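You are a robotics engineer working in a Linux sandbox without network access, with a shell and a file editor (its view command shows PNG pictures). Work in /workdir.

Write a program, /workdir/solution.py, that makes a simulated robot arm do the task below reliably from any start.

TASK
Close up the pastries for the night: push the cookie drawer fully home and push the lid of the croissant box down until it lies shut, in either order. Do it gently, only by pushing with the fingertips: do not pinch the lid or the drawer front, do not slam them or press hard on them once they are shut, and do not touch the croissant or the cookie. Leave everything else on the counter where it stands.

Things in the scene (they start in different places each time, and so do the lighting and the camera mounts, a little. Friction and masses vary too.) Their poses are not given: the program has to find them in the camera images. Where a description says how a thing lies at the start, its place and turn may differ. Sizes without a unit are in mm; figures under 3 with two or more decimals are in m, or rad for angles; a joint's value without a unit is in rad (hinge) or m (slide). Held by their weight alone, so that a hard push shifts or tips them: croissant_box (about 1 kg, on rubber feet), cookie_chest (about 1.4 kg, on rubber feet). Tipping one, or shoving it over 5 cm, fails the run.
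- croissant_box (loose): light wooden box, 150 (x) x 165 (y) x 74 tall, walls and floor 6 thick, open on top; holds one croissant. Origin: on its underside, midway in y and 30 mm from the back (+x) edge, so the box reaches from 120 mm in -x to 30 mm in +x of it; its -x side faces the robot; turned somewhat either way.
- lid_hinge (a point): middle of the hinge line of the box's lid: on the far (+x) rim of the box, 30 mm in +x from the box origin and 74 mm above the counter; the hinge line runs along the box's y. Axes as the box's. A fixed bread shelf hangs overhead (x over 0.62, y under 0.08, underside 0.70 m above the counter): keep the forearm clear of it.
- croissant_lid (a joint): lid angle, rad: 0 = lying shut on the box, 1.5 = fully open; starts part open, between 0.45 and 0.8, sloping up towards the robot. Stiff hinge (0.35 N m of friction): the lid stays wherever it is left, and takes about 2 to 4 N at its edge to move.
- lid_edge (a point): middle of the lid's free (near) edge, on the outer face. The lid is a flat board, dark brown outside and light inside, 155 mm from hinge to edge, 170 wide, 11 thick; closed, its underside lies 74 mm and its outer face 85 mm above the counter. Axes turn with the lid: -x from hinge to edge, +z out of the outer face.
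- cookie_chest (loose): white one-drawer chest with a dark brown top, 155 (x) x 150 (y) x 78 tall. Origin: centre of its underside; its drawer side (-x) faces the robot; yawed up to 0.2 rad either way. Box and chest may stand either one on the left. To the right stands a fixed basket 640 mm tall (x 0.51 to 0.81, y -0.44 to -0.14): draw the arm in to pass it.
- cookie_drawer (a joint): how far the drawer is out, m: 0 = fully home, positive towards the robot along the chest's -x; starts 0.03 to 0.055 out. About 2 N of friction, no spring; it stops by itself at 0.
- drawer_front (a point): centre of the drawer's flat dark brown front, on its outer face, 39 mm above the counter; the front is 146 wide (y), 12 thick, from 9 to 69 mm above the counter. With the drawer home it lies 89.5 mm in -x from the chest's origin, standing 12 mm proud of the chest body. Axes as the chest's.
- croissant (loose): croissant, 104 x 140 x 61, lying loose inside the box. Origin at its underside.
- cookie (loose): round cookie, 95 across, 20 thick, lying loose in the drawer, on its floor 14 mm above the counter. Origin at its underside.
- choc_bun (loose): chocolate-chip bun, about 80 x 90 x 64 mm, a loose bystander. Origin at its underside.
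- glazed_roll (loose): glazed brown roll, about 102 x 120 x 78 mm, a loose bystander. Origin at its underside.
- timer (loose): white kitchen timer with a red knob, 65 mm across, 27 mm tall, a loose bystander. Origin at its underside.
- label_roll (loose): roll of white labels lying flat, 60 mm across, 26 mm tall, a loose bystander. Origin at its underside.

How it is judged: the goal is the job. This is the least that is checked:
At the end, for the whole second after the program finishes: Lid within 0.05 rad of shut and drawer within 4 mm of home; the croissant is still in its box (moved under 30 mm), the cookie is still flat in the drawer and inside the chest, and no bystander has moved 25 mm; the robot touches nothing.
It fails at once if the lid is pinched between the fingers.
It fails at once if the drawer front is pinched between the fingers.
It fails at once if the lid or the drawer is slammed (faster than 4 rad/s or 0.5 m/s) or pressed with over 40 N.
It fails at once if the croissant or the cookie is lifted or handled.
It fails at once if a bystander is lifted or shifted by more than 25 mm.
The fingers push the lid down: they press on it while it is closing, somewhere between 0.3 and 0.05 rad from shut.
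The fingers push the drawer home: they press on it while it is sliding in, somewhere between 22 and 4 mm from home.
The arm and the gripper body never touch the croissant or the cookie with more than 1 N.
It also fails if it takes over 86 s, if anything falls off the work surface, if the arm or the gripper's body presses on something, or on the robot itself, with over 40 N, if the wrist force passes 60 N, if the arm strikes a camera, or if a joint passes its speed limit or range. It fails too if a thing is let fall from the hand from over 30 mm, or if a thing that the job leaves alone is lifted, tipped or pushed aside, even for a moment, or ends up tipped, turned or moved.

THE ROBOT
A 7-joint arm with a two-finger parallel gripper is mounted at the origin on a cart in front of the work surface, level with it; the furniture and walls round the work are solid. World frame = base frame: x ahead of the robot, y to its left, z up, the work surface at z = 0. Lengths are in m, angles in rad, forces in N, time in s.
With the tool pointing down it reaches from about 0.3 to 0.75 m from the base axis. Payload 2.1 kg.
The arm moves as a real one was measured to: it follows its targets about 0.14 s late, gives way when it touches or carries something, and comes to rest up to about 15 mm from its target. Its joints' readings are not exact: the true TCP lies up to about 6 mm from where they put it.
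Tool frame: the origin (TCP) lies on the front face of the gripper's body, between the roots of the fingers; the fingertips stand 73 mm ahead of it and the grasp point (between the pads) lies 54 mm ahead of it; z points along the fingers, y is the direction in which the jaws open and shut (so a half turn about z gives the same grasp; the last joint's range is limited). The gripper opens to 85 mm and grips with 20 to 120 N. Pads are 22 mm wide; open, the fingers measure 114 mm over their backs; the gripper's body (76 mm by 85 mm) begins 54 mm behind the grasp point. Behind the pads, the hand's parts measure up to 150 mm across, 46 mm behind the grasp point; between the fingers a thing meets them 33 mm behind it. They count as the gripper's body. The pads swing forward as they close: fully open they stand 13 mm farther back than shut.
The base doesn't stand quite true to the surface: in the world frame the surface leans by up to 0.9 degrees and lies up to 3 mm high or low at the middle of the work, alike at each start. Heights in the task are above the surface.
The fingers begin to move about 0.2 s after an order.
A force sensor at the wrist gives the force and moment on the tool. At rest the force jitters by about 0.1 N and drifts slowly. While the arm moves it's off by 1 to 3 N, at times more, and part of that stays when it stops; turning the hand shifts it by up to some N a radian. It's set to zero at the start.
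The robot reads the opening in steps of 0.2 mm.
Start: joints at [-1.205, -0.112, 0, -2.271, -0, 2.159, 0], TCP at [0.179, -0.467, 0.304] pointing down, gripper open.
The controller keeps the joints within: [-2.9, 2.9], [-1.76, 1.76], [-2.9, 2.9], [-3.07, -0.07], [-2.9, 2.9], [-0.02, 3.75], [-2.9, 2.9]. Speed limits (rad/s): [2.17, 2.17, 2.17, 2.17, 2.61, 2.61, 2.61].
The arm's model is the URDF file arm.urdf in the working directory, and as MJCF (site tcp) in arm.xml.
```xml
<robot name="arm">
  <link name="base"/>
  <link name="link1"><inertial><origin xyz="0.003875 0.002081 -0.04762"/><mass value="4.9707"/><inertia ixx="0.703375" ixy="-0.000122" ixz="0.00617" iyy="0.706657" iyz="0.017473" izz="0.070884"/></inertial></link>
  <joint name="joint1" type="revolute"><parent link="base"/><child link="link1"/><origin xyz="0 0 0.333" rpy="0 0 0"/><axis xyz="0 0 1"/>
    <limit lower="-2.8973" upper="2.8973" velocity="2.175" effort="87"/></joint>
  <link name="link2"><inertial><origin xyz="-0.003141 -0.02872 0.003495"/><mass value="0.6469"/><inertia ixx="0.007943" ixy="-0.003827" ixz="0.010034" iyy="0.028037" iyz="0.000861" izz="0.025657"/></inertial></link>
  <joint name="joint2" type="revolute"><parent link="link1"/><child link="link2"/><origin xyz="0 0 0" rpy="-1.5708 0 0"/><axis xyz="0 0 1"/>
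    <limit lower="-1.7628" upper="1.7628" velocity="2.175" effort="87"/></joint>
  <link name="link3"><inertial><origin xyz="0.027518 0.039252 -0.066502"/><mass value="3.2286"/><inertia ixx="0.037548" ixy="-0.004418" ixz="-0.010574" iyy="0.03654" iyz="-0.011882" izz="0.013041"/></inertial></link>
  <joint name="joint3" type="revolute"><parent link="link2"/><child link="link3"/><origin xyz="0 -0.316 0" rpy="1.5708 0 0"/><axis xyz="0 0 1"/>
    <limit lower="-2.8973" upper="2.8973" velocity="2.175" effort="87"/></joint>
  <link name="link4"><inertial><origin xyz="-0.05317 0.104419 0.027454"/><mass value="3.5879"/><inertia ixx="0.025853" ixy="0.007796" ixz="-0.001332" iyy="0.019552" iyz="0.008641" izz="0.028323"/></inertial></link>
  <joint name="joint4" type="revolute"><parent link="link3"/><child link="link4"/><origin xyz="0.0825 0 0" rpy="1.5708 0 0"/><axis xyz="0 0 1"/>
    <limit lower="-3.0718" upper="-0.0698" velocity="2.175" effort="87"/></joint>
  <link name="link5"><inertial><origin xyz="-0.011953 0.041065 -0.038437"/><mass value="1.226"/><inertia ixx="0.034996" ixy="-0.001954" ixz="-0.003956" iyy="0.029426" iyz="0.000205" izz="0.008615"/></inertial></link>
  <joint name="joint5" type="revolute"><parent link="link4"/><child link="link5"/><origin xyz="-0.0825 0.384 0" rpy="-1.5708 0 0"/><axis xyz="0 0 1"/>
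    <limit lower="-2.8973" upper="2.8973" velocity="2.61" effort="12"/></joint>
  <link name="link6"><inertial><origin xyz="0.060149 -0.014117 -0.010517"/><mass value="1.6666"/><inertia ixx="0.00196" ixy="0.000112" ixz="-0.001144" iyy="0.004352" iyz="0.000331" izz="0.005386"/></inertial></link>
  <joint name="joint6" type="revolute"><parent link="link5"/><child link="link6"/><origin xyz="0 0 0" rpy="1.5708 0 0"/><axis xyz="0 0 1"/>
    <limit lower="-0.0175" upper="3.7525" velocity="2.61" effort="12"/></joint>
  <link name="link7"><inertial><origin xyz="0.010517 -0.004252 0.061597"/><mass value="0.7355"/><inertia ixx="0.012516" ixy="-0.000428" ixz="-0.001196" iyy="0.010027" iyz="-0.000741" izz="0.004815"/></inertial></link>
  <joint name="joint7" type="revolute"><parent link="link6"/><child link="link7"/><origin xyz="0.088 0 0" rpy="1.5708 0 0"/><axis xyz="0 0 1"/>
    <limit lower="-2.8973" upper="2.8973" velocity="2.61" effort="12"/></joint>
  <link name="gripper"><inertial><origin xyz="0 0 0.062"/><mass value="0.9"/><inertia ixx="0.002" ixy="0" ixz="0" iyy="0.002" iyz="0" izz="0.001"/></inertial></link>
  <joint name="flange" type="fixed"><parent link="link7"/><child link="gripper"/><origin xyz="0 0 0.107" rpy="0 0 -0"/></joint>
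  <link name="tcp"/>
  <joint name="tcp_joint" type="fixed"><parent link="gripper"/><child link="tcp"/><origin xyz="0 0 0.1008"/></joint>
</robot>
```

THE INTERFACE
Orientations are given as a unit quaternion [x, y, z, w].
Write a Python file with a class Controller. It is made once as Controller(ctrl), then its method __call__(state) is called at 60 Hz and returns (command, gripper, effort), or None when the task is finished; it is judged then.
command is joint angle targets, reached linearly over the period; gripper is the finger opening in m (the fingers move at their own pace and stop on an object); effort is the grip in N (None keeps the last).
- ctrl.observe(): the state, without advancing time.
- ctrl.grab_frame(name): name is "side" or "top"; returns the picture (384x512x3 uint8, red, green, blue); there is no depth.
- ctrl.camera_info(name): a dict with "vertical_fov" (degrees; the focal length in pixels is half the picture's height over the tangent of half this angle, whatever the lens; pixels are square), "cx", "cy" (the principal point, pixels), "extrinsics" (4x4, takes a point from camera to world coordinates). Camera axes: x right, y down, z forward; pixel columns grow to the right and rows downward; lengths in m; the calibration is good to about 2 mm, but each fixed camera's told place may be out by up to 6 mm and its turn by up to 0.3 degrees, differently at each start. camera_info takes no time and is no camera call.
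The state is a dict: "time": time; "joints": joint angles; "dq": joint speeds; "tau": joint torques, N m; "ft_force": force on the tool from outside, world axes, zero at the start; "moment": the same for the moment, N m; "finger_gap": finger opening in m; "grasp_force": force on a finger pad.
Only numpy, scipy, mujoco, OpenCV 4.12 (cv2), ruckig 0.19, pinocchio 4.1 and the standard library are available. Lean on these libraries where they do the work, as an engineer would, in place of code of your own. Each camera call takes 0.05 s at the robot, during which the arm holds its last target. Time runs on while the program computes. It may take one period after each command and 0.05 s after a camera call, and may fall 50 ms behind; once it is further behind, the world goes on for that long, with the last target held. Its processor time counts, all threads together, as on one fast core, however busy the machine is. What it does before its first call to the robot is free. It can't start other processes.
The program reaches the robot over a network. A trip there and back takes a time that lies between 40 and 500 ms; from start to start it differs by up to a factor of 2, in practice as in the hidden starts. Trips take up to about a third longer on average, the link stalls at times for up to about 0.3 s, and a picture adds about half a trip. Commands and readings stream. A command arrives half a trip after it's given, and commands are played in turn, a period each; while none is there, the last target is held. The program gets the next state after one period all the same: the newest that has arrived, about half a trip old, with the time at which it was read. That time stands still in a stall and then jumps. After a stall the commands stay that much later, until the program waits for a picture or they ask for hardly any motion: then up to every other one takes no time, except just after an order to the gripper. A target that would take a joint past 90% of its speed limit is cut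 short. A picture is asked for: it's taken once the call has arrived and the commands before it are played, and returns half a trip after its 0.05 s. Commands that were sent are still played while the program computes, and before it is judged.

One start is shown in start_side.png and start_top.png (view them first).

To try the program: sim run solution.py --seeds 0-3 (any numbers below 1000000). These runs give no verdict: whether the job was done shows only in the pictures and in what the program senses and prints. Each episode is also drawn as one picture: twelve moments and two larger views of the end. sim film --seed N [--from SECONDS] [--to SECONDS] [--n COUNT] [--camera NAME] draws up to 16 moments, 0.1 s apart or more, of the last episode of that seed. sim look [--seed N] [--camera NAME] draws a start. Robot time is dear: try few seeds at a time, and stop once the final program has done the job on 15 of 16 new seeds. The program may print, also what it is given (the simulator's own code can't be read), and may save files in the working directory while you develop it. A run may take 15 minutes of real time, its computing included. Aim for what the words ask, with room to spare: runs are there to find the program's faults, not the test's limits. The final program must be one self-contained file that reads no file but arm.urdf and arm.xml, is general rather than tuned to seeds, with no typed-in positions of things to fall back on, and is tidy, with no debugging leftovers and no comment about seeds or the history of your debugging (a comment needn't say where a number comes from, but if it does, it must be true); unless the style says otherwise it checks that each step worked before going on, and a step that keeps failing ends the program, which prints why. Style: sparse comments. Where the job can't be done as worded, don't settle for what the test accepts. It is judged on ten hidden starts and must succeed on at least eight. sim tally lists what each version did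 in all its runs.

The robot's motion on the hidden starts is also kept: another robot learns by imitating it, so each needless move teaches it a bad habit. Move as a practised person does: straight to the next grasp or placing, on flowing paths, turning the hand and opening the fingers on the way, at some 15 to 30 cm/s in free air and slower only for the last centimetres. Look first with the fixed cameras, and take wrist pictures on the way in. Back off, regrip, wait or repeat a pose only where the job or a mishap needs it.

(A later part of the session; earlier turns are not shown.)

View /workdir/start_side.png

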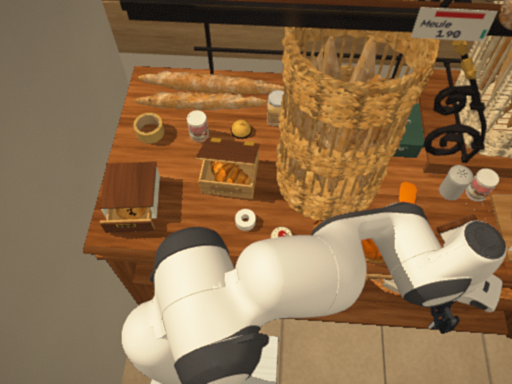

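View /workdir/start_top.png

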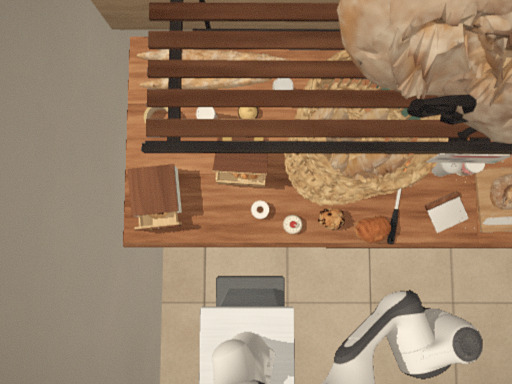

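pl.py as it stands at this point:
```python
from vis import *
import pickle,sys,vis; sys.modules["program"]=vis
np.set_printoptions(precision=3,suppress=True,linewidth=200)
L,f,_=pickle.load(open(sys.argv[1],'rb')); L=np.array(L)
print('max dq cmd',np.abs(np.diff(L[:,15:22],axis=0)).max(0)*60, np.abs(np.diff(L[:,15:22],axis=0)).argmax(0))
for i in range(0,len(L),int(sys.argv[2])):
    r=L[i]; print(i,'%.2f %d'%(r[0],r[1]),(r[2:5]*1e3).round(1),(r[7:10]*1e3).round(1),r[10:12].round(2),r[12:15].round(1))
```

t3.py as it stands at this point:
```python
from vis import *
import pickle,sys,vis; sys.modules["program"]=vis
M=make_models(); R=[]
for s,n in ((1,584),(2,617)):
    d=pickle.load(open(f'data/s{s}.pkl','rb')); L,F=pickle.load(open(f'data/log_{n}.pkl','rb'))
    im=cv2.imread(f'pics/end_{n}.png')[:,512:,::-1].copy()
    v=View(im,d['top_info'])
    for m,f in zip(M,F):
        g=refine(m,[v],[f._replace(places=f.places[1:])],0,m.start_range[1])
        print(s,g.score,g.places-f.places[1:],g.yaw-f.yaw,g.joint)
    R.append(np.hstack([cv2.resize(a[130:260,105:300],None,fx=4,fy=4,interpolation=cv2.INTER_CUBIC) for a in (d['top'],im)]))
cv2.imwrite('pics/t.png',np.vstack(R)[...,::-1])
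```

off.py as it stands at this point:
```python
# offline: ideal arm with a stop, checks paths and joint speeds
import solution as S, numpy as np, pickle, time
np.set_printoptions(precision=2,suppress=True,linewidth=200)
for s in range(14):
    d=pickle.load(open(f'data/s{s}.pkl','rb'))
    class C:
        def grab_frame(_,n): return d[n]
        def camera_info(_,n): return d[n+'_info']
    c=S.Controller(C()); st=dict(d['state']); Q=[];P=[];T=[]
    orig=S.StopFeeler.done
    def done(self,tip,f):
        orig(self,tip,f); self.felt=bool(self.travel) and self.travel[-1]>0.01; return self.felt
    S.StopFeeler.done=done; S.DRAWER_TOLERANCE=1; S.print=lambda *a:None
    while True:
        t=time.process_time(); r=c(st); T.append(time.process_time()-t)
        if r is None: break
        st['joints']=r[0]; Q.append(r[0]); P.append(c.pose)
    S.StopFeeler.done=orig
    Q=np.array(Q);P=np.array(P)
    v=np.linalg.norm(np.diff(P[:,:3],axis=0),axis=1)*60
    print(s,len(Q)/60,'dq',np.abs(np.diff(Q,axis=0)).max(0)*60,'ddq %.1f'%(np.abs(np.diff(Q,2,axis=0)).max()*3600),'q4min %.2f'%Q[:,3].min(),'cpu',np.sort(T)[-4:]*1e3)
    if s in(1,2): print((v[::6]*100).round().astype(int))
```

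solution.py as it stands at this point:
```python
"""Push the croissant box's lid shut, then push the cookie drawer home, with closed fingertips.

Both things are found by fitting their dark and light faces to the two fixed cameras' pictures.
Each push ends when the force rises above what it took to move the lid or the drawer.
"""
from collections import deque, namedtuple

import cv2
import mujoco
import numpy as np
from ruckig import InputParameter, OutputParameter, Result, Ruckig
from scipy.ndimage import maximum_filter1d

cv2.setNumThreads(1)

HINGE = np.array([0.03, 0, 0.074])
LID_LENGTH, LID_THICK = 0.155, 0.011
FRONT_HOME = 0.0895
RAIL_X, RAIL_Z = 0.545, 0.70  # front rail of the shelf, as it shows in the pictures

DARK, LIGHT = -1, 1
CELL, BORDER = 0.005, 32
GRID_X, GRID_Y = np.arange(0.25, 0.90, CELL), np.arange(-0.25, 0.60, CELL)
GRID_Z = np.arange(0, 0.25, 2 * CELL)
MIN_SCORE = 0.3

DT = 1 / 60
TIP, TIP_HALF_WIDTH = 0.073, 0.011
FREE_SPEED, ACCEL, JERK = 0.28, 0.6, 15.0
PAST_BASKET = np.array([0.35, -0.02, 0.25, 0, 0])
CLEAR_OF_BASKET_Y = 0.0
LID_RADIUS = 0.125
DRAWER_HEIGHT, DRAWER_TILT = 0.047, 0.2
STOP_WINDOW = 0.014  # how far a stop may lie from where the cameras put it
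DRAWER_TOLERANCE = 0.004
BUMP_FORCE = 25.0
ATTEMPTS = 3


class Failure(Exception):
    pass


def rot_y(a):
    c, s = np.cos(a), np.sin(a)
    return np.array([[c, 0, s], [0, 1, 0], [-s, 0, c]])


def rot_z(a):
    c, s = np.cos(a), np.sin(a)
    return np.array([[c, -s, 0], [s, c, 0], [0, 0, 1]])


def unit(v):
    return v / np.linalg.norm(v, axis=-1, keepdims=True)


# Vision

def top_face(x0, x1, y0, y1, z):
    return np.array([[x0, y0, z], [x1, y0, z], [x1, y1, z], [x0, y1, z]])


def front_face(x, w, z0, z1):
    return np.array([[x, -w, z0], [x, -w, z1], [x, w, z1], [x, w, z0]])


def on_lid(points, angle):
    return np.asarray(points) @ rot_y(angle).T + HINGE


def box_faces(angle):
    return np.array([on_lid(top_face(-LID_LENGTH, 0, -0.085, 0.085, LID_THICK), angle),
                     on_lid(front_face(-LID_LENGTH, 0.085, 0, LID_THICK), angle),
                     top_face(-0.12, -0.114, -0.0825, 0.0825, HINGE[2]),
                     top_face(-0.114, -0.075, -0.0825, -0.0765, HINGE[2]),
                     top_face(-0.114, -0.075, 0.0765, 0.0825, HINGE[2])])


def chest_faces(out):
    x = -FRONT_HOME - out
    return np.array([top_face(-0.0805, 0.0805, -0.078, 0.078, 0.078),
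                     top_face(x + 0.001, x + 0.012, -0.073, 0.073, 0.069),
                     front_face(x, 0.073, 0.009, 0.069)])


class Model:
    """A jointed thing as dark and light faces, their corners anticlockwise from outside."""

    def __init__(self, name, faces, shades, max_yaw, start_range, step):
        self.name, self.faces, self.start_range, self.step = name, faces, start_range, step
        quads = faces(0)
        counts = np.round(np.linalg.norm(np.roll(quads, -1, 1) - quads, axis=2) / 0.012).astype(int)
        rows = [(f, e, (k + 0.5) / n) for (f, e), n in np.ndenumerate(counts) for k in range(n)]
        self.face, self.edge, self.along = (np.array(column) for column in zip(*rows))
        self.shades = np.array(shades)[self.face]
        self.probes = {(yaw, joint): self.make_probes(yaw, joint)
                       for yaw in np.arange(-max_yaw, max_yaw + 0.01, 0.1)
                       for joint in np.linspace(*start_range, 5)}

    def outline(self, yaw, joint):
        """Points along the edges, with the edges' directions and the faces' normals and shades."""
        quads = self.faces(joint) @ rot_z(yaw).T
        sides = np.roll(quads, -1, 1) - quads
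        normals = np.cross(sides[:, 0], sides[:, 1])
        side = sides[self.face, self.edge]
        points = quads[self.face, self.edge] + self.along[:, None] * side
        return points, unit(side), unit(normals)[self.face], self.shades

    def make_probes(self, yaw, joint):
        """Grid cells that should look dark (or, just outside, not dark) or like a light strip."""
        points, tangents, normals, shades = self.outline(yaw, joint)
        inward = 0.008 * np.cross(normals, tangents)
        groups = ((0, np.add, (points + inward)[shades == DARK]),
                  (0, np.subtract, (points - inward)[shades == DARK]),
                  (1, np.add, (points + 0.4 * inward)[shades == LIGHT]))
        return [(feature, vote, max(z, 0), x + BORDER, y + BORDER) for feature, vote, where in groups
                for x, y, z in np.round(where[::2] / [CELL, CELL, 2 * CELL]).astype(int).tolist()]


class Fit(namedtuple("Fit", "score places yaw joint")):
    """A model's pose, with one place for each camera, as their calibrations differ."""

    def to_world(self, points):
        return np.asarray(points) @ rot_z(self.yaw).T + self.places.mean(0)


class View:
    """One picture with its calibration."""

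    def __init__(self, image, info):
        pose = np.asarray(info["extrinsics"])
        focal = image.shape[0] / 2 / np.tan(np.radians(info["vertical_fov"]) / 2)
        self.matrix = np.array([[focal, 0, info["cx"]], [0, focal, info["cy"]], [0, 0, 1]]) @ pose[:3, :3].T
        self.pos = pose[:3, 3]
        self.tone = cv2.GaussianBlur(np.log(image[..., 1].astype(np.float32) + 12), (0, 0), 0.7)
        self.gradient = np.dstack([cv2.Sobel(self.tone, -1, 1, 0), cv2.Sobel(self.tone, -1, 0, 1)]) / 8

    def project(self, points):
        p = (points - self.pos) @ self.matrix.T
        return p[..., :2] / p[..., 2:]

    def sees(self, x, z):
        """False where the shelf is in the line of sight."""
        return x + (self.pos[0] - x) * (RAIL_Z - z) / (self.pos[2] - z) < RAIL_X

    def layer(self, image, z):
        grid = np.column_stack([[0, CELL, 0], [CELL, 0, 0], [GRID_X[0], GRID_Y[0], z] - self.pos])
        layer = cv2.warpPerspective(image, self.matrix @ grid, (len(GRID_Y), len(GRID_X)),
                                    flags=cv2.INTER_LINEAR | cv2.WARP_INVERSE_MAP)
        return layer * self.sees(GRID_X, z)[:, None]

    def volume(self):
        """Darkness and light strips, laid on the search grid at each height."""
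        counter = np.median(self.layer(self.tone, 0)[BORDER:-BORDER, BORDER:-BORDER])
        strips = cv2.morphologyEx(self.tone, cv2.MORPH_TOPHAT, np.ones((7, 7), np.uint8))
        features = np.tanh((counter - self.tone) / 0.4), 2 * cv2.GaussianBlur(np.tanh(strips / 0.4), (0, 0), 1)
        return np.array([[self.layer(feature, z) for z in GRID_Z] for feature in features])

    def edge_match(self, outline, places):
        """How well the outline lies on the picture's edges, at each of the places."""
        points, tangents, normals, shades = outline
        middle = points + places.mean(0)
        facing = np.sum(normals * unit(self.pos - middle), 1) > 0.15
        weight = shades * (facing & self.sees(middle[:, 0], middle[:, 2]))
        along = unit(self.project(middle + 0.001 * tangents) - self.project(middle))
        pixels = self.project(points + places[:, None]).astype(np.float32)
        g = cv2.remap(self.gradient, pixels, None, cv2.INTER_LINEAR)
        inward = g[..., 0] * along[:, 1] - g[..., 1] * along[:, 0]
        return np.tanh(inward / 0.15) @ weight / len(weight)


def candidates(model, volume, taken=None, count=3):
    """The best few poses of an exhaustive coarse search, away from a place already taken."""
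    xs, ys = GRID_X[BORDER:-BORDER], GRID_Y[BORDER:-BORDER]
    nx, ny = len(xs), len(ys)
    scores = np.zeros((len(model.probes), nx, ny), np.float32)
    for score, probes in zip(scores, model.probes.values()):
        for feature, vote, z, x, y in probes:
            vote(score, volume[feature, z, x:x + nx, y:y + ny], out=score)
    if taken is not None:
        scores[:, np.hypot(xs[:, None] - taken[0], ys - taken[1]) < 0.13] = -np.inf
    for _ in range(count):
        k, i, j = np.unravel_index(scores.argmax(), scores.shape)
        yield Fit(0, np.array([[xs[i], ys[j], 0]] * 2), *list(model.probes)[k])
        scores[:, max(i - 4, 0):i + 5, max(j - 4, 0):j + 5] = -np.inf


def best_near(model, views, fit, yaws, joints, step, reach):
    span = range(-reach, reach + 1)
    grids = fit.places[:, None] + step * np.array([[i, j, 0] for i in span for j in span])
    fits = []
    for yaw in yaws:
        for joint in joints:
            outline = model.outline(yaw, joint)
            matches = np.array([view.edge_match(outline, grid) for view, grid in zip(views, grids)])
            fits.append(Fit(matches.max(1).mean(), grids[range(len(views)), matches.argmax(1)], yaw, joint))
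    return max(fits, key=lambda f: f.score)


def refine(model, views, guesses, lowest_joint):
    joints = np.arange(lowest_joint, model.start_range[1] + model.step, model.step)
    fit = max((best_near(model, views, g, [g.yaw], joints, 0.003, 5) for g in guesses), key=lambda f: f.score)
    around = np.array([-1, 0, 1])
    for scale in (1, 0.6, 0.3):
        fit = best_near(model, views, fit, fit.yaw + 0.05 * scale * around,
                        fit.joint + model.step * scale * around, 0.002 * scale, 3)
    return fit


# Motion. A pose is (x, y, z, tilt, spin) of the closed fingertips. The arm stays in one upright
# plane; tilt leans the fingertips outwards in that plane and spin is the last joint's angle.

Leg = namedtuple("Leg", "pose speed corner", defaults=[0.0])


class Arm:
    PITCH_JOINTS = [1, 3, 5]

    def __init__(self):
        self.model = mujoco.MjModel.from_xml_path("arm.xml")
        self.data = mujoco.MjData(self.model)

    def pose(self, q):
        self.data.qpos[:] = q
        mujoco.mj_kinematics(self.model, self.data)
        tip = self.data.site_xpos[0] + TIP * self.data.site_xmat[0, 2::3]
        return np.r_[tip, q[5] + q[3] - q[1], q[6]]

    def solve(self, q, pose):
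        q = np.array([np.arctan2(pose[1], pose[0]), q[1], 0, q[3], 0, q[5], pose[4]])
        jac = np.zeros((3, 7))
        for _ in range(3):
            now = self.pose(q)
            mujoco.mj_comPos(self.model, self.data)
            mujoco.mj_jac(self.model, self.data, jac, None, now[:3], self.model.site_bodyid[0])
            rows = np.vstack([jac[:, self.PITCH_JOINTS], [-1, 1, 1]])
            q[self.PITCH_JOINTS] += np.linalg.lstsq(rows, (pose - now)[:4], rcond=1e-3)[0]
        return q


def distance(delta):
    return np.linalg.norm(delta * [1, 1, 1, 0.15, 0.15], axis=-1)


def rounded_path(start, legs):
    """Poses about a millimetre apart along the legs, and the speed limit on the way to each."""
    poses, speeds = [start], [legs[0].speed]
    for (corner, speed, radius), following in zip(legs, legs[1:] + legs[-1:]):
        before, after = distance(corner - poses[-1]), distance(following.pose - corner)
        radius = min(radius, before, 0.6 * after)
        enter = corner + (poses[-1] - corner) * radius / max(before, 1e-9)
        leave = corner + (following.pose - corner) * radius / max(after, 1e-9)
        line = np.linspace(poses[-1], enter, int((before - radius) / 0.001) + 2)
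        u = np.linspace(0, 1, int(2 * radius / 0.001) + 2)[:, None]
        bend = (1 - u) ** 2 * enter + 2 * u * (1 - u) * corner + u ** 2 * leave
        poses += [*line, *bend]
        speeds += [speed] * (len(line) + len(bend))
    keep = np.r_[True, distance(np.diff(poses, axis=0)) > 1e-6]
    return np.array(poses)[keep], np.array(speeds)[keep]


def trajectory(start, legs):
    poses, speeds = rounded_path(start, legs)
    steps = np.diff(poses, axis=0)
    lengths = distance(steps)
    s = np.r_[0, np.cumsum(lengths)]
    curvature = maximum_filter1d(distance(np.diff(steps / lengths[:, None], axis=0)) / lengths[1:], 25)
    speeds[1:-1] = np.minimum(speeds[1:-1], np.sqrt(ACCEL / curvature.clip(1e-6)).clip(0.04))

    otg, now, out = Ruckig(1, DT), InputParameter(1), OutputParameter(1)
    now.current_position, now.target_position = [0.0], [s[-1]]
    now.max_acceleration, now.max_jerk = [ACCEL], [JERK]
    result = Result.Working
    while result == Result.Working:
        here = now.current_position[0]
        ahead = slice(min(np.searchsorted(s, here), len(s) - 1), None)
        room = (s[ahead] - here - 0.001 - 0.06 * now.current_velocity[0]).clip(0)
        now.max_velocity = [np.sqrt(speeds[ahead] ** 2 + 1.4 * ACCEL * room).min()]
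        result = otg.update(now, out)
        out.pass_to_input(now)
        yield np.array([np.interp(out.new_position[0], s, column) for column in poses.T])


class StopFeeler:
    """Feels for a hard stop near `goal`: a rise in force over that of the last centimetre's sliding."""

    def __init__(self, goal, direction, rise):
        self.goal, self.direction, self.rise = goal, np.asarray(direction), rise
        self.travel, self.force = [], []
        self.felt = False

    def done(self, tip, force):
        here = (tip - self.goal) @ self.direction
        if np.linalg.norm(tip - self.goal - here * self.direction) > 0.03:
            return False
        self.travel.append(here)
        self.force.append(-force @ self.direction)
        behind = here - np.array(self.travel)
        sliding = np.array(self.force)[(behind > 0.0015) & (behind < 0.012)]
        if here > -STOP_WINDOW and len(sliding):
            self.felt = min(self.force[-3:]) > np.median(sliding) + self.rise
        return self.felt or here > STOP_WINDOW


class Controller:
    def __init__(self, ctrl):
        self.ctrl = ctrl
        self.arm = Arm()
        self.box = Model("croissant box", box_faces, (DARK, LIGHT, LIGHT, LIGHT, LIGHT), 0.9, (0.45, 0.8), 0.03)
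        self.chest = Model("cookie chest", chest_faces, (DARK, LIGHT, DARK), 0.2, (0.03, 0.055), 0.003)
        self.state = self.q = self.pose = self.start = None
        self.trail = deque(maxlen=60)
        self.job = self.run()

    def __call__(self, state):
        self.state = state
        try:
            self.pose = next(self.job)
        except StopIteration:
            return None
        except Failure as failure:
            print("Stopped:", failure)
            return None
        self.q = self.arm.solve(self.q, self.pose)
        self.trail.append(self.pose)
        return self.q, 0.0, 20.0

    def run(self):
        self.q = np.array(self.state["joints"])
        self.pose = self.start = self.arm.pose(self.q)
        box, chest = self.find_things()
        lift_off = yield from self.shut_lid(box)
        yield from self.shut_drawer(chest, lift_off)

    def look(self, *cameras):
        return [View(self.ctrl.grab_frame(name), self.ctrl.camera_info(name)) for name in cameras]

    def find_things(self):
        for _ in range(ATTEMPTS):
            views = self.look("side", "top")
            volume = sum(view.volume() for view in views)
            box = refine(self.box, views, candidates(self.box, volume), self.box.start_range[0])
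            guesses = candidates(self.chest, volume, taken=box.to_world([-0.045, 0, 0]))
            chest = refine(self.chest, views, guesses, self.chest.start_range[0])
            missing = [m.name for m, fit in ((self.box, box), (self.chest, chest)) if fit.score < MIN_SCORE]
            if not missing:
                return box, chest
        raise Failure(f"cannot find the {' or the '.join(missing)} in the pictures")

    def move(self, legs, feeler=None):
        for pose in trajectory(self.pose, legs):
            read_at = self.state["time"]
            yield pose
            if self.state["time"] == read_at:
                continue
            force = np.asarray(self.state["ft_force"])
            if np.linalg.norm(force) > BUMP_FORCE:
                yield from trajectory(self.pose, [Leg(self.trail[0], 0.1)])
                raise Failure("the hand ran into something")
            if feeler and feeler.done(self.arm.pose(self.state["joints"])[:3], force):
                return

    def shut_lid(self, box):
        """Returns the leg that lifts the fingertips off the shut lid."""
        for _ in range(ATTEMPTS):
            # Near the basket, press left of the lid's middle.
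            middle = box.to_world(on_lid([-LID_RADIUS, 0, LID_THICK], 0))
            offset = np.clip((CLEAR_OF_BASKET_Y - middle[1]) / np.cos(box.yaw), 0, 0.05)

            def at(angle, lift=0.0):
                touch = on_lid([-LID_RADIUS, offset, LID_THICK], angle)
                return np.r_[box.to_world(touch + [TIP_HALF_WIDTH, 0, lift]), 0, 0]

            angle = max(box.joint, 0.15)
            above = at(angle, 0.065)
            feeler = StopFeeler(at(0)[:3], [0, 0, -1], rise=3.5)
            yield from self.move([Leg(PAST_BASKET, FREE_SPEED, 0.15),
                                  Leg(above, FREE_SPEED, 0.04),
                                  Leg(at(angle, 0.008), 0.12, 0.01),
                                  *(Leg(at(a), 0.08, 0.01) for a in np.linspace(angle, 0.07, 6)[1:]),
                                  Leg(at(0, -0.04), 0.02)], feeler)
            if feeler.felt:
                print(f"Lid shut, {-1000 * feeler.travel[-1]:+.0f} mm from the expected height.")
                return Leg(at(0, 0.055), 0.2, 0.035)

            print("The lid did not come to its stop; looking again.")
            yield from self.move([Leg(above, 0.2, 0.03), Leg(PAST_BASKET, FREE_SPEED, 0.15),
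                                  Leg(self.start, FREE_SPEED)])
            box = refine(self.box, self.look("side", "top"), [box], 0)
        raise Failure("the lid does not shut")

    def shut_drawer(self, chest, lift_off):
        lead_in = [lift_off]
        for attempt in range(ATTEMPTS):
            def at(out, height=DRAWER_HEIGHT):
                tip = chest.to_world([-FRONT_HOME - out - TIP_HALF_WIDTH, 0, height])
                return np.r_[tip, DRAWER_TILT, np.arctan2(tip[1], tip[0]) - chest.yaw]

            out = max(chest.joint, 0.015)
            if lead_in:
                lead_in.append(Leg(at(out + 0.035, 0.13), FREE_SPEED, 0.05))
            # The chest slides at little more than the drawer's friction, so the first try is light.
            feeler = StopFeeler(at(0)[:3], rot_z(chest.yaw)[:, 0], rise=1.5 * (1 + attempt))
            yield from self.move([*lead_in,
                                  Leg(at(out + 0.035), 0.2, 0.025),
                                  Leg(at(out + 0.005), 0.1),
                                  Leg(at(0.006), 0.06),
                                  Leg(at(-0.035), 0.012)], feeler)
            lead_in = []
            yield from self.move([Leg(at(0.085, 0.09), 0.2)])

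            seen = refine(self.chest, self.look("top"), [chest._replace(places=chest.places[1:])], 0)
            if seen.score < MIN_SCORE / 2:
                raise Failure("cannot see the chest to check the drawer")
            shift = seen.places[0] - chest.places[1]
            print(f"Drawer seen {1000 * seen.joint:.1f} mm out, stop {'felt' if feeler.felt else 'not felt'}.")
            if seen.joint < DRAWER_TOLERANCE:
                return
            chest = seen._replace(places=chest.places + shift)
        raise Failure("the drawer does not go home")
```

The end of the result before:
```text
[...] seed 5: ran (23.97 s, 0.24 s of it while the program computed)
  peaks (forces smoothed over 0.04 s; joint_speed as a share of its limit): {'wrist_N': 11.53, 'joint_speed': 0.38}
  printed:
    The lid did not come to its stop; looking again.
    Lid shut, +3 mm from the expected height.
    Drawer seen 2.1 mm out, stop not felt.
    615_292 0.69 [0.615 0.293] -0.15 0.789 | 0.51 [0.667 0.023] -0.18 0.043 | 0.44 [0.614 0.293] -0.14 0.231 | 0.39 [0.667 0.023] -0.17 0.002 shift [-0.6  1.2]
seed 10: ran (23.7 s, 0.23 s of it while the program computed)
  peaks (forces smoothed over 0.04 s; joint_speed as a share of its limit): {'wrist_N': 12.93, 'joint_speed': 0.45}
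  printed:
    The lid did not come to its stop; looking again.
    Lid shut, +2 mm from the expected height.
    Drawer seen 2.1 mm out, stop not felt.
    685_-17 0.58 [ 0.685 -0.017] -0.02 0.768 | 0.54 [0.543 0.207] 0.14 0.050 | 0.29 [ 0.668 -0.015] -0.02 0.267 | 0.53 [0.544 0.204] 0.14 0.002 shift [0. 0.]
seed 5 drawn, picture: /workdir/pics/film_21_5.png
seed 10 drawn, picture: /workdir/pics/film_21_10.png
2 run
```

```bash
cd /workdir; sed -i "s/st\['joints'\]=r\[0\];/st=dict(st,joints=r[0],time=st['time']+1\/60);/" off.py; OPENBLAS_NUM_THREADS=1 python off.py | head -5
python - <<'E'
import pickle,cv2,numpy as np
L,F,I=pickle.load(open('data/run_685_-17.pkl','rb'))
c=lambda a:cv2.resize(a[110:240,150:300],None,fx=3.5,fy=3.5,interpolation=cv2.INTER_CUBIC)
cv2.imwrite('pics/t.png',np.vstack([np.hstack([c(I[k][0]) for k in ks]) for ks in ((0,2,2),(1,3,4))])[...,::-1])
E
sed -i "s/_n={'lid':0/_n={'lid':1/; s/else -0.012/else -0.027/" inj.py; cat solution.py wrap.py inj.py > dev_inj.py; sim run dev_inj.py --seeds 4,9
```

View /workdir/pics/t.png

```text
0 11.3 dq [0.84 0.84 0.   0.79 0.   0.48 0.53] ddq 2.9 q4min -2.73 cpu [  2.11   4.63  96.35 727.69]
1 11.3 dq [0.84 0.72 0.   0.89 0.   0.65 0.15] ddq 2.6 q4min -2.89 cpu [  2.59   4.97  98.07 728.02]
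[ 0  6 12 18 24 28 28 28 28 28 28 28 28 28 28 28 28 28 28 28 28 28 28 28 28 28 28 28 28 25 21 17 14 13 13 13 11 12 11  8  8  8  8  8  8  5  2  2  2  2  2  2  2  2  1  7 13 15 11 12 12 13 17 22 28 28
 28 26 22 18 15 15 15 15 15 10  8  9  9  9  8  5  6  6  6  6  6  6  4  1  2  0  1  1  1  1  1  1  1  1  1  1  1  1  0  6 12 18 20 20 15  9  3]
2 11.35 dq [0.84 0.83 0.   0.78 0.   0.54 0.72] ddq 2.9 q4min -2.73 cpu [  2.     5.87  86.6  713.32]
seed 4: ran (17.62 s, 0.07 s of it while the program computed)
  peaks (forces smoothed over 0.04 s; joint_speed as a share of its limit): {'wrist_N': 11.09, 'joint_speed': 0.42}
  printed:
    Lid shut, +2 mm from the expected height.
    Drawer seen 10.2 mm out, stop not felt.
    Drawer seen 0.9 mm out, stop felt.
    647_36 0.62 [0.647 0.037] 0.01 0.621 | 0.47 [0.54  0.297] -0.14 0.051 | 0.35 [0.54  0.297] -0.14 0.010 | 0.43 [0.542 0.297] -0.14 0.001 shift [2.2 0. ]
seed 9: ran (17.19 s, 0.24 s of it while the program computed)
  peaks (forces smoothed over 0.04 s; joint_speed as a share of its limit): {'wrist_N': 8.09, 'joint_speed': 0.38}
  printed:
    Lid shut, +3 mm from the expected height.
    Drawer seen 11.1 mm out, stop not felt.
    Drawer seen -5.7 mm out, stop felt.
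    599_333 0.56 [0.599 0.333] 0.18 0.591 | 0.51 [0.663 0.025] 0.17 0.039 | 0.34 [0.67  0.023] 0.17 0.011 | 0.43 [0.67  0.023] 0.18 -0.006 shift [0.6 0. ]
seed 4 drawn, picture: /workdir/pics/film_23_4.png
seed 9 drawn, picture: /workdir/pics/film_23_9.png
2 run
```

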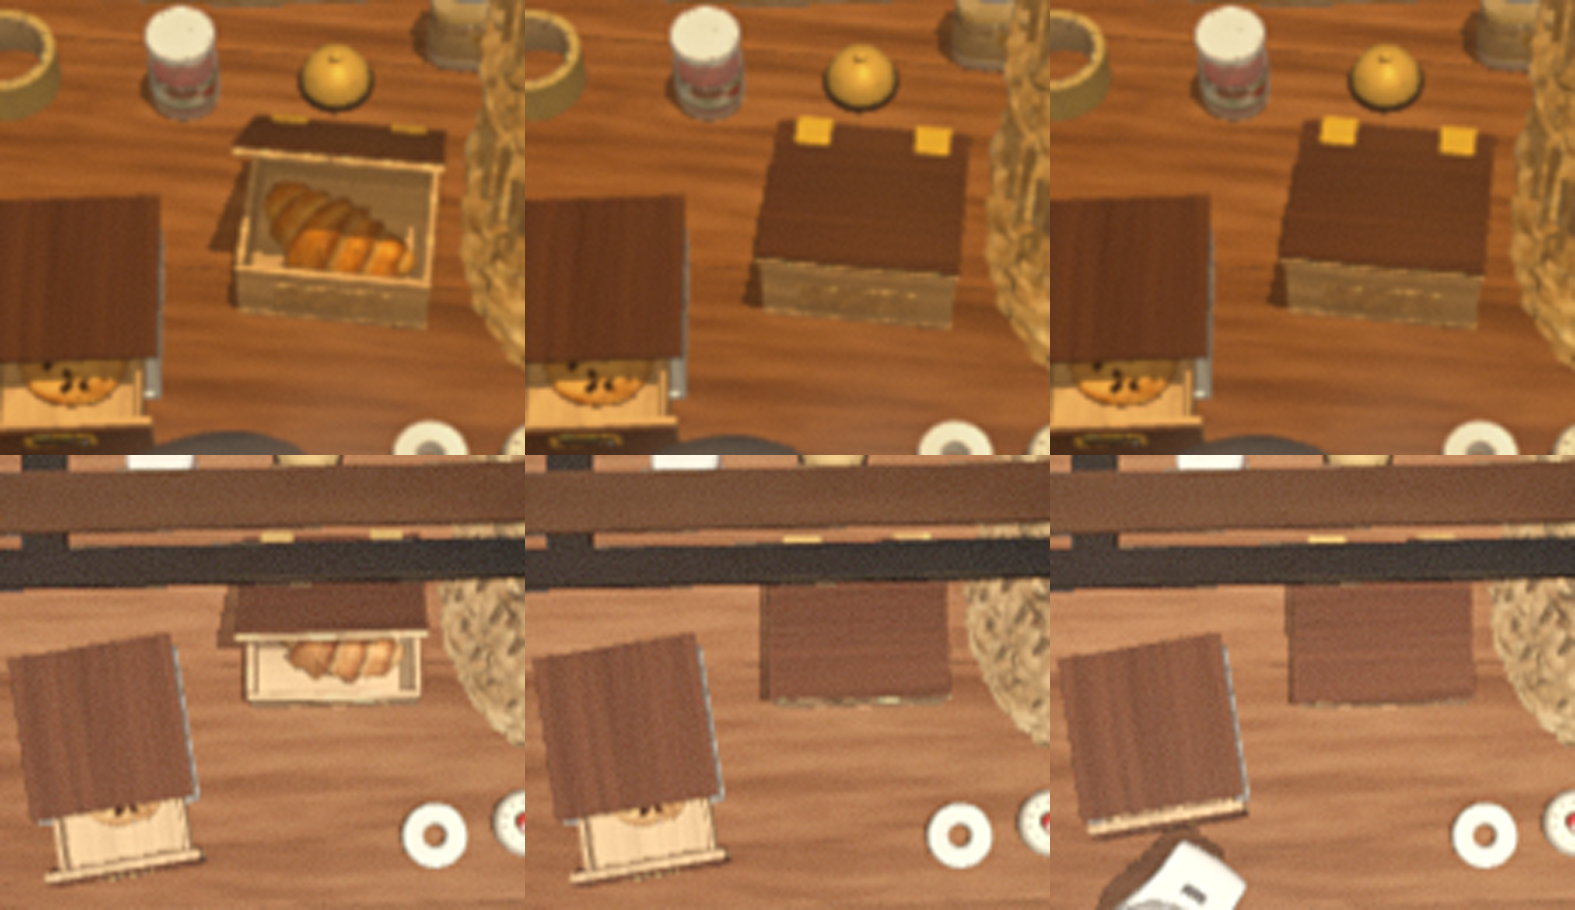

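```bash
cd /workdir; python pl.py data/run_599_333.pkl 8 | tail -n 32; python - <<'E'
import pickle,cv2,numpy as np, solution as S
L,F,I=pickle.load(open('data/run_599_333.pkl','rb'))
R=[]
for k,f in ((1,1),(2,2),(3,3)):
    im=cv2.resize(I[k][0],None,fx=8,fy=8,interpolation=cv2.INTER_CUBIC); v=S.View(*I[k]); f=F[f]; print(f)
    for q in S.chest_faces(f[3])[:2]@S.rot_z(f[2]).T+f[1][-1]:
        cv2.polylines(im,[((v.project(q)*8+3.5)*16).astype(np.int32)],True,(0,255,255),1,cv2.LINE_AA,4)
    R.append(im[130*8:210*8,212*8:282*8])
cv2.imwrite('pics/t.png',np.hstack(R)[...,::-1])
E
```

View /workdir/pics/t.png

```text
608 10.90 4 [479.5  -5.2  90. ] [522.8   1.9  60.3] [ 0.2  -0.16] [ 1.5  0.1 -0.2]
616 11.35 4 [482.7  -4.6  86.1] [486.   -2.1  85.7] [ 0.2  -0.16] [-1.   0.8 -0.2]
624 11.52 4 [492.7  -3.   74. ] [485.   -2.1  85.1] [ 0.2  -0.16] [-0.4  0.7 -0.1]
632 11.66 4 [505.3  -1.   58.8] [485.   -2.1  85.1] [ 0.2  -0.16] [-0.6  0.8 -0.2]
640 11.78 4 [520.7   1.6  48.8] [484.4  -2.1  83.3] [ 0.2  -0.16] [-1.2  1.1  0.5]
648 11.93 4 [534.2   3.8  47. ] [488.6  -2.1  75.1] [ 0.2  -0.16] [-1.6  1.   0.7]
656 12.05 4 [543.6   5.4  47. ] [498.4  -2.2  63.6] [ 0.2  -0.16] [-1.4 -0.5  0.3]
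664 12.12 4 [551.4   6.7  47. ] [505.4  -2.   57.7] [ 0.2  -0.16] [-1.3  2.4 -2.2]
672 12.32 4 [556.6   7.5  47. ] [528.9   0.1  47.7] [ 0.2  -0.16] [ 0.   1.3 -0.2]
680 12.45 4 [558.    7.8  47. ] [537.8   1.2  45.7] [ 0.2  -0.16] [-1.   1.7 -0.2]
688 12.58 4 [559.6   8.   47. ] [544.2   2.1  46.5] [ 0.21 -0.16] [-0.6  1.1 -0.1]
696 12.71 4 [561.2   8.3  47. ] [549.7   3.1  47.9] [ 0.21 -0.16] [-0.1  0.8 -0.3]
704 12.85 4 [562.7   8.6  47. ] [552.    3.4  48. ] [ 0.21 -0.16] [-2.6  0.7  1.2]
712 12.98 4 [564.3   8.8  47. ] [552.3   3.5  48. ] [ 0.2  -0.16] [-2.9  0.6  1.4]
720 13.11 4 [565.9   9.1  47. ] [552.9   3.6  48. ] [ 0.2  -0.16] [-2.9  0.6  1.2]
728 13.26 4 [567.5   9.3  47. ] [554.3   3.8  48.1] [ 0.2  -0.16] [-2.6  0.   1.1]
736 13.38 4 [569.    9.6  47. ] [555.8   4.1  48.1] [ 0.2  -0.16] [-2.9  0.6  1. ]
744 13.50 4 [570.6   9.9  47. ] [557.3   4.4  48.1] [ 0.2  -0.16] [-2.9  0.7  0.8]
752 13.62 4 [572.2  10.1  47. ] [558.8   4.6  48.1] [ 0.2  -0.16] [-2.7  0.9  1.2]
760 13.79 4 [573.8  10.4  47. ] [560.8   5.   48.1] [ 0.2  -0.16] [-2.7  0.7  1.2]
768 13.92 4 [575.4  10.7  47. ] [562.3   5.2  48.1] [ 0.2  -0.16] [-2.7  0.3  1.2]
776 14.06 4 [576.9  10.9  47. ] [563.1   5.4  48.1] [ 0.2  -0.16] [-4.7  0.3  3.1]
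784 14.19 4 [578.5  11.2  47. ] [563.1   5.4  48.2] [ 0.2  -0.16] [-5.   0.6  2.5]
792 14.32 4 [580.1  11.4  47. ] [563.1   5.4  48.2] [ 0.19 -0.16] [-5.5  0.6  2.8]
800 14.45 4 [581.7  11.7  47. ] [563.2   5.4  48.3] [ 0.19 -0.16] [-6.2  0.1  3.3]
808 14.58 5 [578.1  11.1  48.5] [563.2   5.4  48.3] [ 0.19 -0.16] [-7.  -0.   3.7]
816 14.72 5 [565.    8.9  54.1] [563.2   5.4  48.4] [ 0.19 -0.16] [-8.   0.   3.9]
824 14.85 5 [542.9   5.2  63.5] [564.3   5.5  48.4] [ 0.19 -0.16] [-6.5  0.1  4.1]
832 14.98 5 [518.6   1.2  73.7] [564.6   5.5  48.4] [ 0.19 -0.16] [-6.2  0.4  2.8]
840 15.12 5 [496.6  -2.5  83.1] [563.7   5.5  48.3] [ 0.19 -0.16] [ 0.   1.4 -0.1]
848 15.23 5 [483.7  -4.6  88.6] [557.2   5.4  49.5] [ 0.18 -0.16] [-0.3  1.3 -1.2]
856 15.38 5 [480.3  -5.2  90. ] [537.1   4.1  56.9] [ 0.18 -0.16] [-0.6  0.4 -2.1]
(np.float64(0.5065016496207901), array([[0.6554, 0.028 , 0.    ],
       [0.6696, 0.0226, 0.    ]]), np.float64(0.16500000000000004), np.float64(0.03900000000000001))
(np.float64(0.3368957393581825), array([[0.6704, 0.0226, 0.    ]]), np.float64(0.16500000000000004), np.float64(0.0111))
(np.float64(0.42989557609898277), array([[0.6702, 0.0226, 0.    ]]), np.float64(0.18000000000000005), np.float64(-0.0057))
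```

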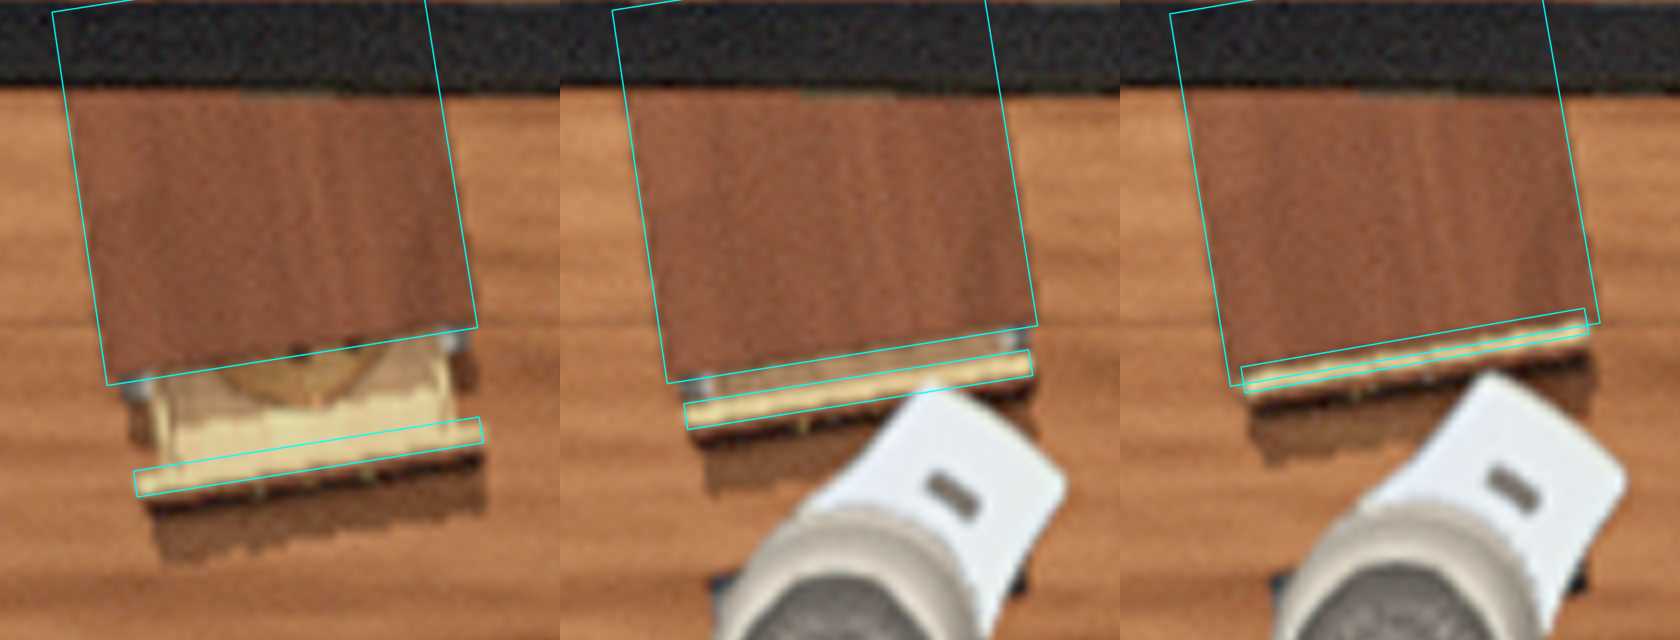

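```bash
cd /workdir; python - <<'E'
v=open('solution.py').read()
v=v.replace("""            yield from self.move([Leg(at(0.085, 0.09), 0.2)])
""","""            # The farther the chest, the more the wrist must draw back out of the top camera's way.
            back = np.interp(at(0)[0], [0.45, 0.57], [0.06, 0.095])
            yield from self.move([Leg(at(back, 0.09), 0.2)])
""")
v=v.replace("""            box = refine(self.box, self.look("side", "top"), [box], 0)
""","""            seen = refine(self.box, self.look("side", "top"), [box], 0)
            if seen.score > CLEAR_SCORE:  # a nearly shut lid hides the light strips and fits badly
                box = seen
""").replace("MIN_SCORE = 0.3","MIN_SCORE, CLEAR_SCORE = 0.3, 0.4")
v=v.replace("""            print(f"Drawer seen {1000 * seen.joint:.1f} mm out, stop {'felt' if feeler.felt else 'not felt'}.")
            if seen.joint < DRAWER_TOLERANCE:
                return
            chest = seen._replace(places=chest.places + shift)
""","""            print(f"Drawer seen {1000 * seen.joint:.1f} mm out, stop {'felt' if feeler.felt else 'not felt'}, "
                  f"chest within {1000 * np.linalg.norm(shift):.0f} mm of its place.")
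            if seen.joint < DRAWER_TOLERANCE:
                return
            chest = seen._replace(places=chest.places + shift)
""")
open('solution.py','w').write(v)
import solution as S, numpy as np
a=S.Arm()
for r,z in ((.40,.047),(.37,.047),(.37,.13),(.37,.09),(.35,.09),(.34,.13)):
  for t in (.2,.12):
    q=np.array([0,0,0,-2.7,0,2.9,0.])
    for i in range(4): q=a.solve(q,np.array([r,0,z,t,0]))
    print(r,z,t,q.round(2))
E
```

```text
0.4 0.047 0.2 [ 0.   -0.03  0.   -2.89  0.    3.06  0.  ]
0.4 0.047 0.12 [ 0.   -0.02  0.   -2.83  0.    2.93  0.  ]
0.37 0.047 0.2 [ 0.   -0.1   0.   -2.98  0.    3.09  0.  ]
0.37 0.047 0.12 [ 0.   -0.09  0.   -2.92  0.    2.95  0.  ]
0.37 0.13 0.2 [ 0.   -0.44  0.   -2.97  0.    2.73  0.  ]
0.37 0.13 0.12 [ 0.   -0.4   0.   -2.9   0.    2.62  0.  ]
0.37 0.09 0.2 [ 0.   -0.29  0.   -2.99  0.    2.9   0.  ]
0.37 0.09 0.12 [ 0.   -0.26  0.   -2.92  0.    2.78  0.  ]
0.35 0.09 0.2 [ 0.   -0.36  0.   -3.05  0.    2.89  0.  ]
0.35 0.09 0.12 [ 0.   -0.33  0.   -2.98  0.    2.77  0.  ]
0.34 0.13 0.2 [ 0.   -0.57  0.   -3.06  0.    2.69  0.  ]
0.34 0.13 0.12 [ 0.   -0.51  0.   -2.99  0.    2.59  0.  ]
```

```bash
cd /workdir; python - <<'E'
v=open('solution.py').read()
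v=v.replace("DRAWER_HEIGHT, DRAWER_TILT = 0.047, 0.2","DRAWER_HEIGHT = 0.047")
v=v.replace("""        lead_in = [lift_off]
""","""        lead_in = [lift_off]
        # Lean less close to the base, where the elbow nears its limit.
        tilt = np.interp(np.linalg.norm(chest.to_world([-FRONT_HOME, 0, 0])), [0.47, 0.55], [0.12, 0.2])
""").replace("tip, DRAWER_TILT,","tip, tilt,").replace("[0.06, 0.095]","[0.075, 0.095]")
v=v.replace("""rcond=1e-3)[0]
        return q
""","""rcond=1e-3)[0]
        return q.clip(self.model.jnt_range[:, 0] + 0.04, self.model.jnt_range[:, 1] - 0.04)
""")
open('solution.py','w').write(v)
E
OPENBLAS_NUM_THREADS=1 python off.py | grep dq; sim run solution.py --seeds 100-107
```

```text
0 11.283333333333333 dq [0.84 0.84 0.   0.79 0.   0.48 0.53] ddq 2.9 q4min -2.73 cpu [  2.17   3.81  78.61 755.56]
1 11.283333333333333 dq [0.84 0.7  0.   0.84 0.   0.61 0.15] ddq 2.6 q4min -2.84 cpu [  3.14   3.93  96.44 736.33]
2 11.283333333333333 dq [0.84 0.83 0.   0.78 0.   0.52 0.73] ddq 2.9 q4min -2.73 cpu [  2.11   5.6   65.59 944.76]
3 11.433333333333334 dq [0.83 0.83 0.   0.83 0.   0.52 0.59] ddq 2.8 q4min -2.72 cpu [  2.29   6.37  85.25 643.58]
4 11.483333333333333 dq [0.83 0.84 0.   0.83 0.   0.5  0.64] ddq 2.7 q4min -2.72 cpu [  2.42   2.86  90.08 599.01]
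5 11.75 dq [0.84 0.69 0.   0.84 0.   0.51 0.32] ddq 2.6 q4min -2.73 cpu [  2.22   4.9  113.7  685.17]
6 10.55 dq [0.84 0.85 0.   0.71 0.   0.55 0.66] ddq 2.9 q4min -2.78 cpu [  2.77   5.49 101.23 702.89]
7 11.116666666666667 dq [0.84 0.66 0.   0.78 0.   0.55 0.09] ddq 2.7 q4min -2.74 cpu [  2.13   4.79  95.38 729.04]
8 11.166666666666666 dq [0.83 0.85 0.   0.87 0.   0.57 0.53] ddq 2.6 q4min -2.80 cpu [  2.03   5.79  90.75 756.94]
9 11.716666666666667 dq [0.84 0.67 0.   0.77 0.   0.5  0.15] ddq 2.6 q4min -2.73 cpu [  1.51   2.44  41.61 415.63]
10 11.483333333333333 dq [0.83 0.84 0.   0.95 0.   0.61 0.3 ] ddq 2.5 q4min -2.84 cpu [  1.17   2.3   52.66 388.28]
11 11.133333333333333 dq [0.84 0.83 0.   0.77 0.   0.5  0.72] ddq 2.8 q4min -2.73 cpu [  2.13   5.19 102.12 557.66]
12 11.283333333333333 dq [0.84 0.69 0.   0.94 0.   0.6  0.53] ddq 2.4 q4min -2.73 cpu [  2.57   4.44  88.39 772.69]
13 10.9 dq [0.84 0.87 0.   0.69 0.   0.51 0.69] ddq 3.2 q4min -2.73 cpu [  2.14   4.86 102.08 769.14]
seed 100: ran (14.11 s, 0.13 s of it while the program computed)
  peaks (forces smoothed over 0.04 s; joint_speed as a share of its limit): {'wrist_N': 11.47, 'joint_speed': 0.44}
  printed:
    Lid shut, +2 mm from the expected height.
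    Drawer seen 0.9 mm out, stop felt, chest within 13 mm of its place.
seed 101: ran (14.66 s, 0.12 s of it while the program computed)
  peaks (forces smoothed over 0.04 s; joint_speed as a share of its limit): {'wrist_N': 11.3, 'joint_speed': 0.38}
  printed:
    Lid shut, +2 mm from the expected height.
    Drawer seen 0.0 mm out, stop felt, chest within 3 mm of its place.
seed 102: ran (13.07 s, 0.12 s of it while the program computed)
  peaks (forces smoothed over 0.04 s; joint_speed as a share of its limit): {'wrist_N': 12.4, 'joint_speed': 0.38}
  printed:
    Lid shut, +1 mm from the expected height.
    Drawer seen 2.1 mm out, stop felt, chest within 2 mm of its place.
seed 103: ran (15.24 s, 0.2 s of it while the program computed)
  peaks (forces smoothed over 0.04 s; joint_speed as a share of its limit): {'wrist_N': 12.2, 'joint_speed': 0.38}
  printed:
    Lid shut, +3 mm from the expected height.
    Drawer seen 1.8 mm out, stop felt, chest within 4 mm of its place.
seed 104: ran (14.22 s, 0.15 s of it while the program computed)
  peaks (forces smoothed over 0.04 s; joint_speed as a share of its limit): {'wrist_N': 8.47, 'joint_speed': 0.43}
  printed:
    Lid shut, +2 mm from the expected height.
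    Drawer seen 0.9 mm out, stop felt, chest within 2 mm of its place.
seed 105: ran (13.49 s, 0.15 s of it while the program computed)
  peaks (forces smoothed over 0.04 s; joint_speed as a share of its limit): {'wrist_N': 9.75, 'joint_speed': 0.43}
  printed:
    Lid shut, +2 mm from the expected height.
    Drawer seen 2.1 mm out, stop felt, chest within 16 mm of its place.
seed 106: ran (14.03 s, 0.18 s of it while the program computed)
  peaks (forces smoothed over 0.04 s; joint_speed as a share of its limit): {'wrist_N': 11.65, 'joint_speed': 0.4}
  printed:
    Lid shut, +3 mm from the expected height.
    Drawer seen 0.0 mm out, stop felt, chest within 2 mm of its place.
seed 107: ran (13.69 s, 0.21 s of it while the program computed)
  peaks (forces smoothed over 0.04 s; joint_speed as a share of its limit): {'wrist_N': 10.4, 'joint_speed': 0.39}
  printed:
    Lid shut, +2 mm from the expected height.
    Drawer seen 1.8 mm out, stop felt, chest within 1 mm of its place.
seed 100 drawn, picture: /workdir/pics/film_31_100.png
seed 101 drawn, picture: /workdir/pics/film_31_101.png
seed 102 drawn, picture: /workdir/pics/film_31_102.png
seed 103 drawn, picture: /workdir/pics/film_31_103.png
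seed 104 drawn, picture: /workdir/pics/film_31_104.png
seed 105 drawn, picture: /workdir/pics/film_31_105.png
seed 106 drawn, picture: /workdir/pics/film_31_106.png
seed 107 drawn, picture: /workdir/pics/film_31_107.png
8 run
```

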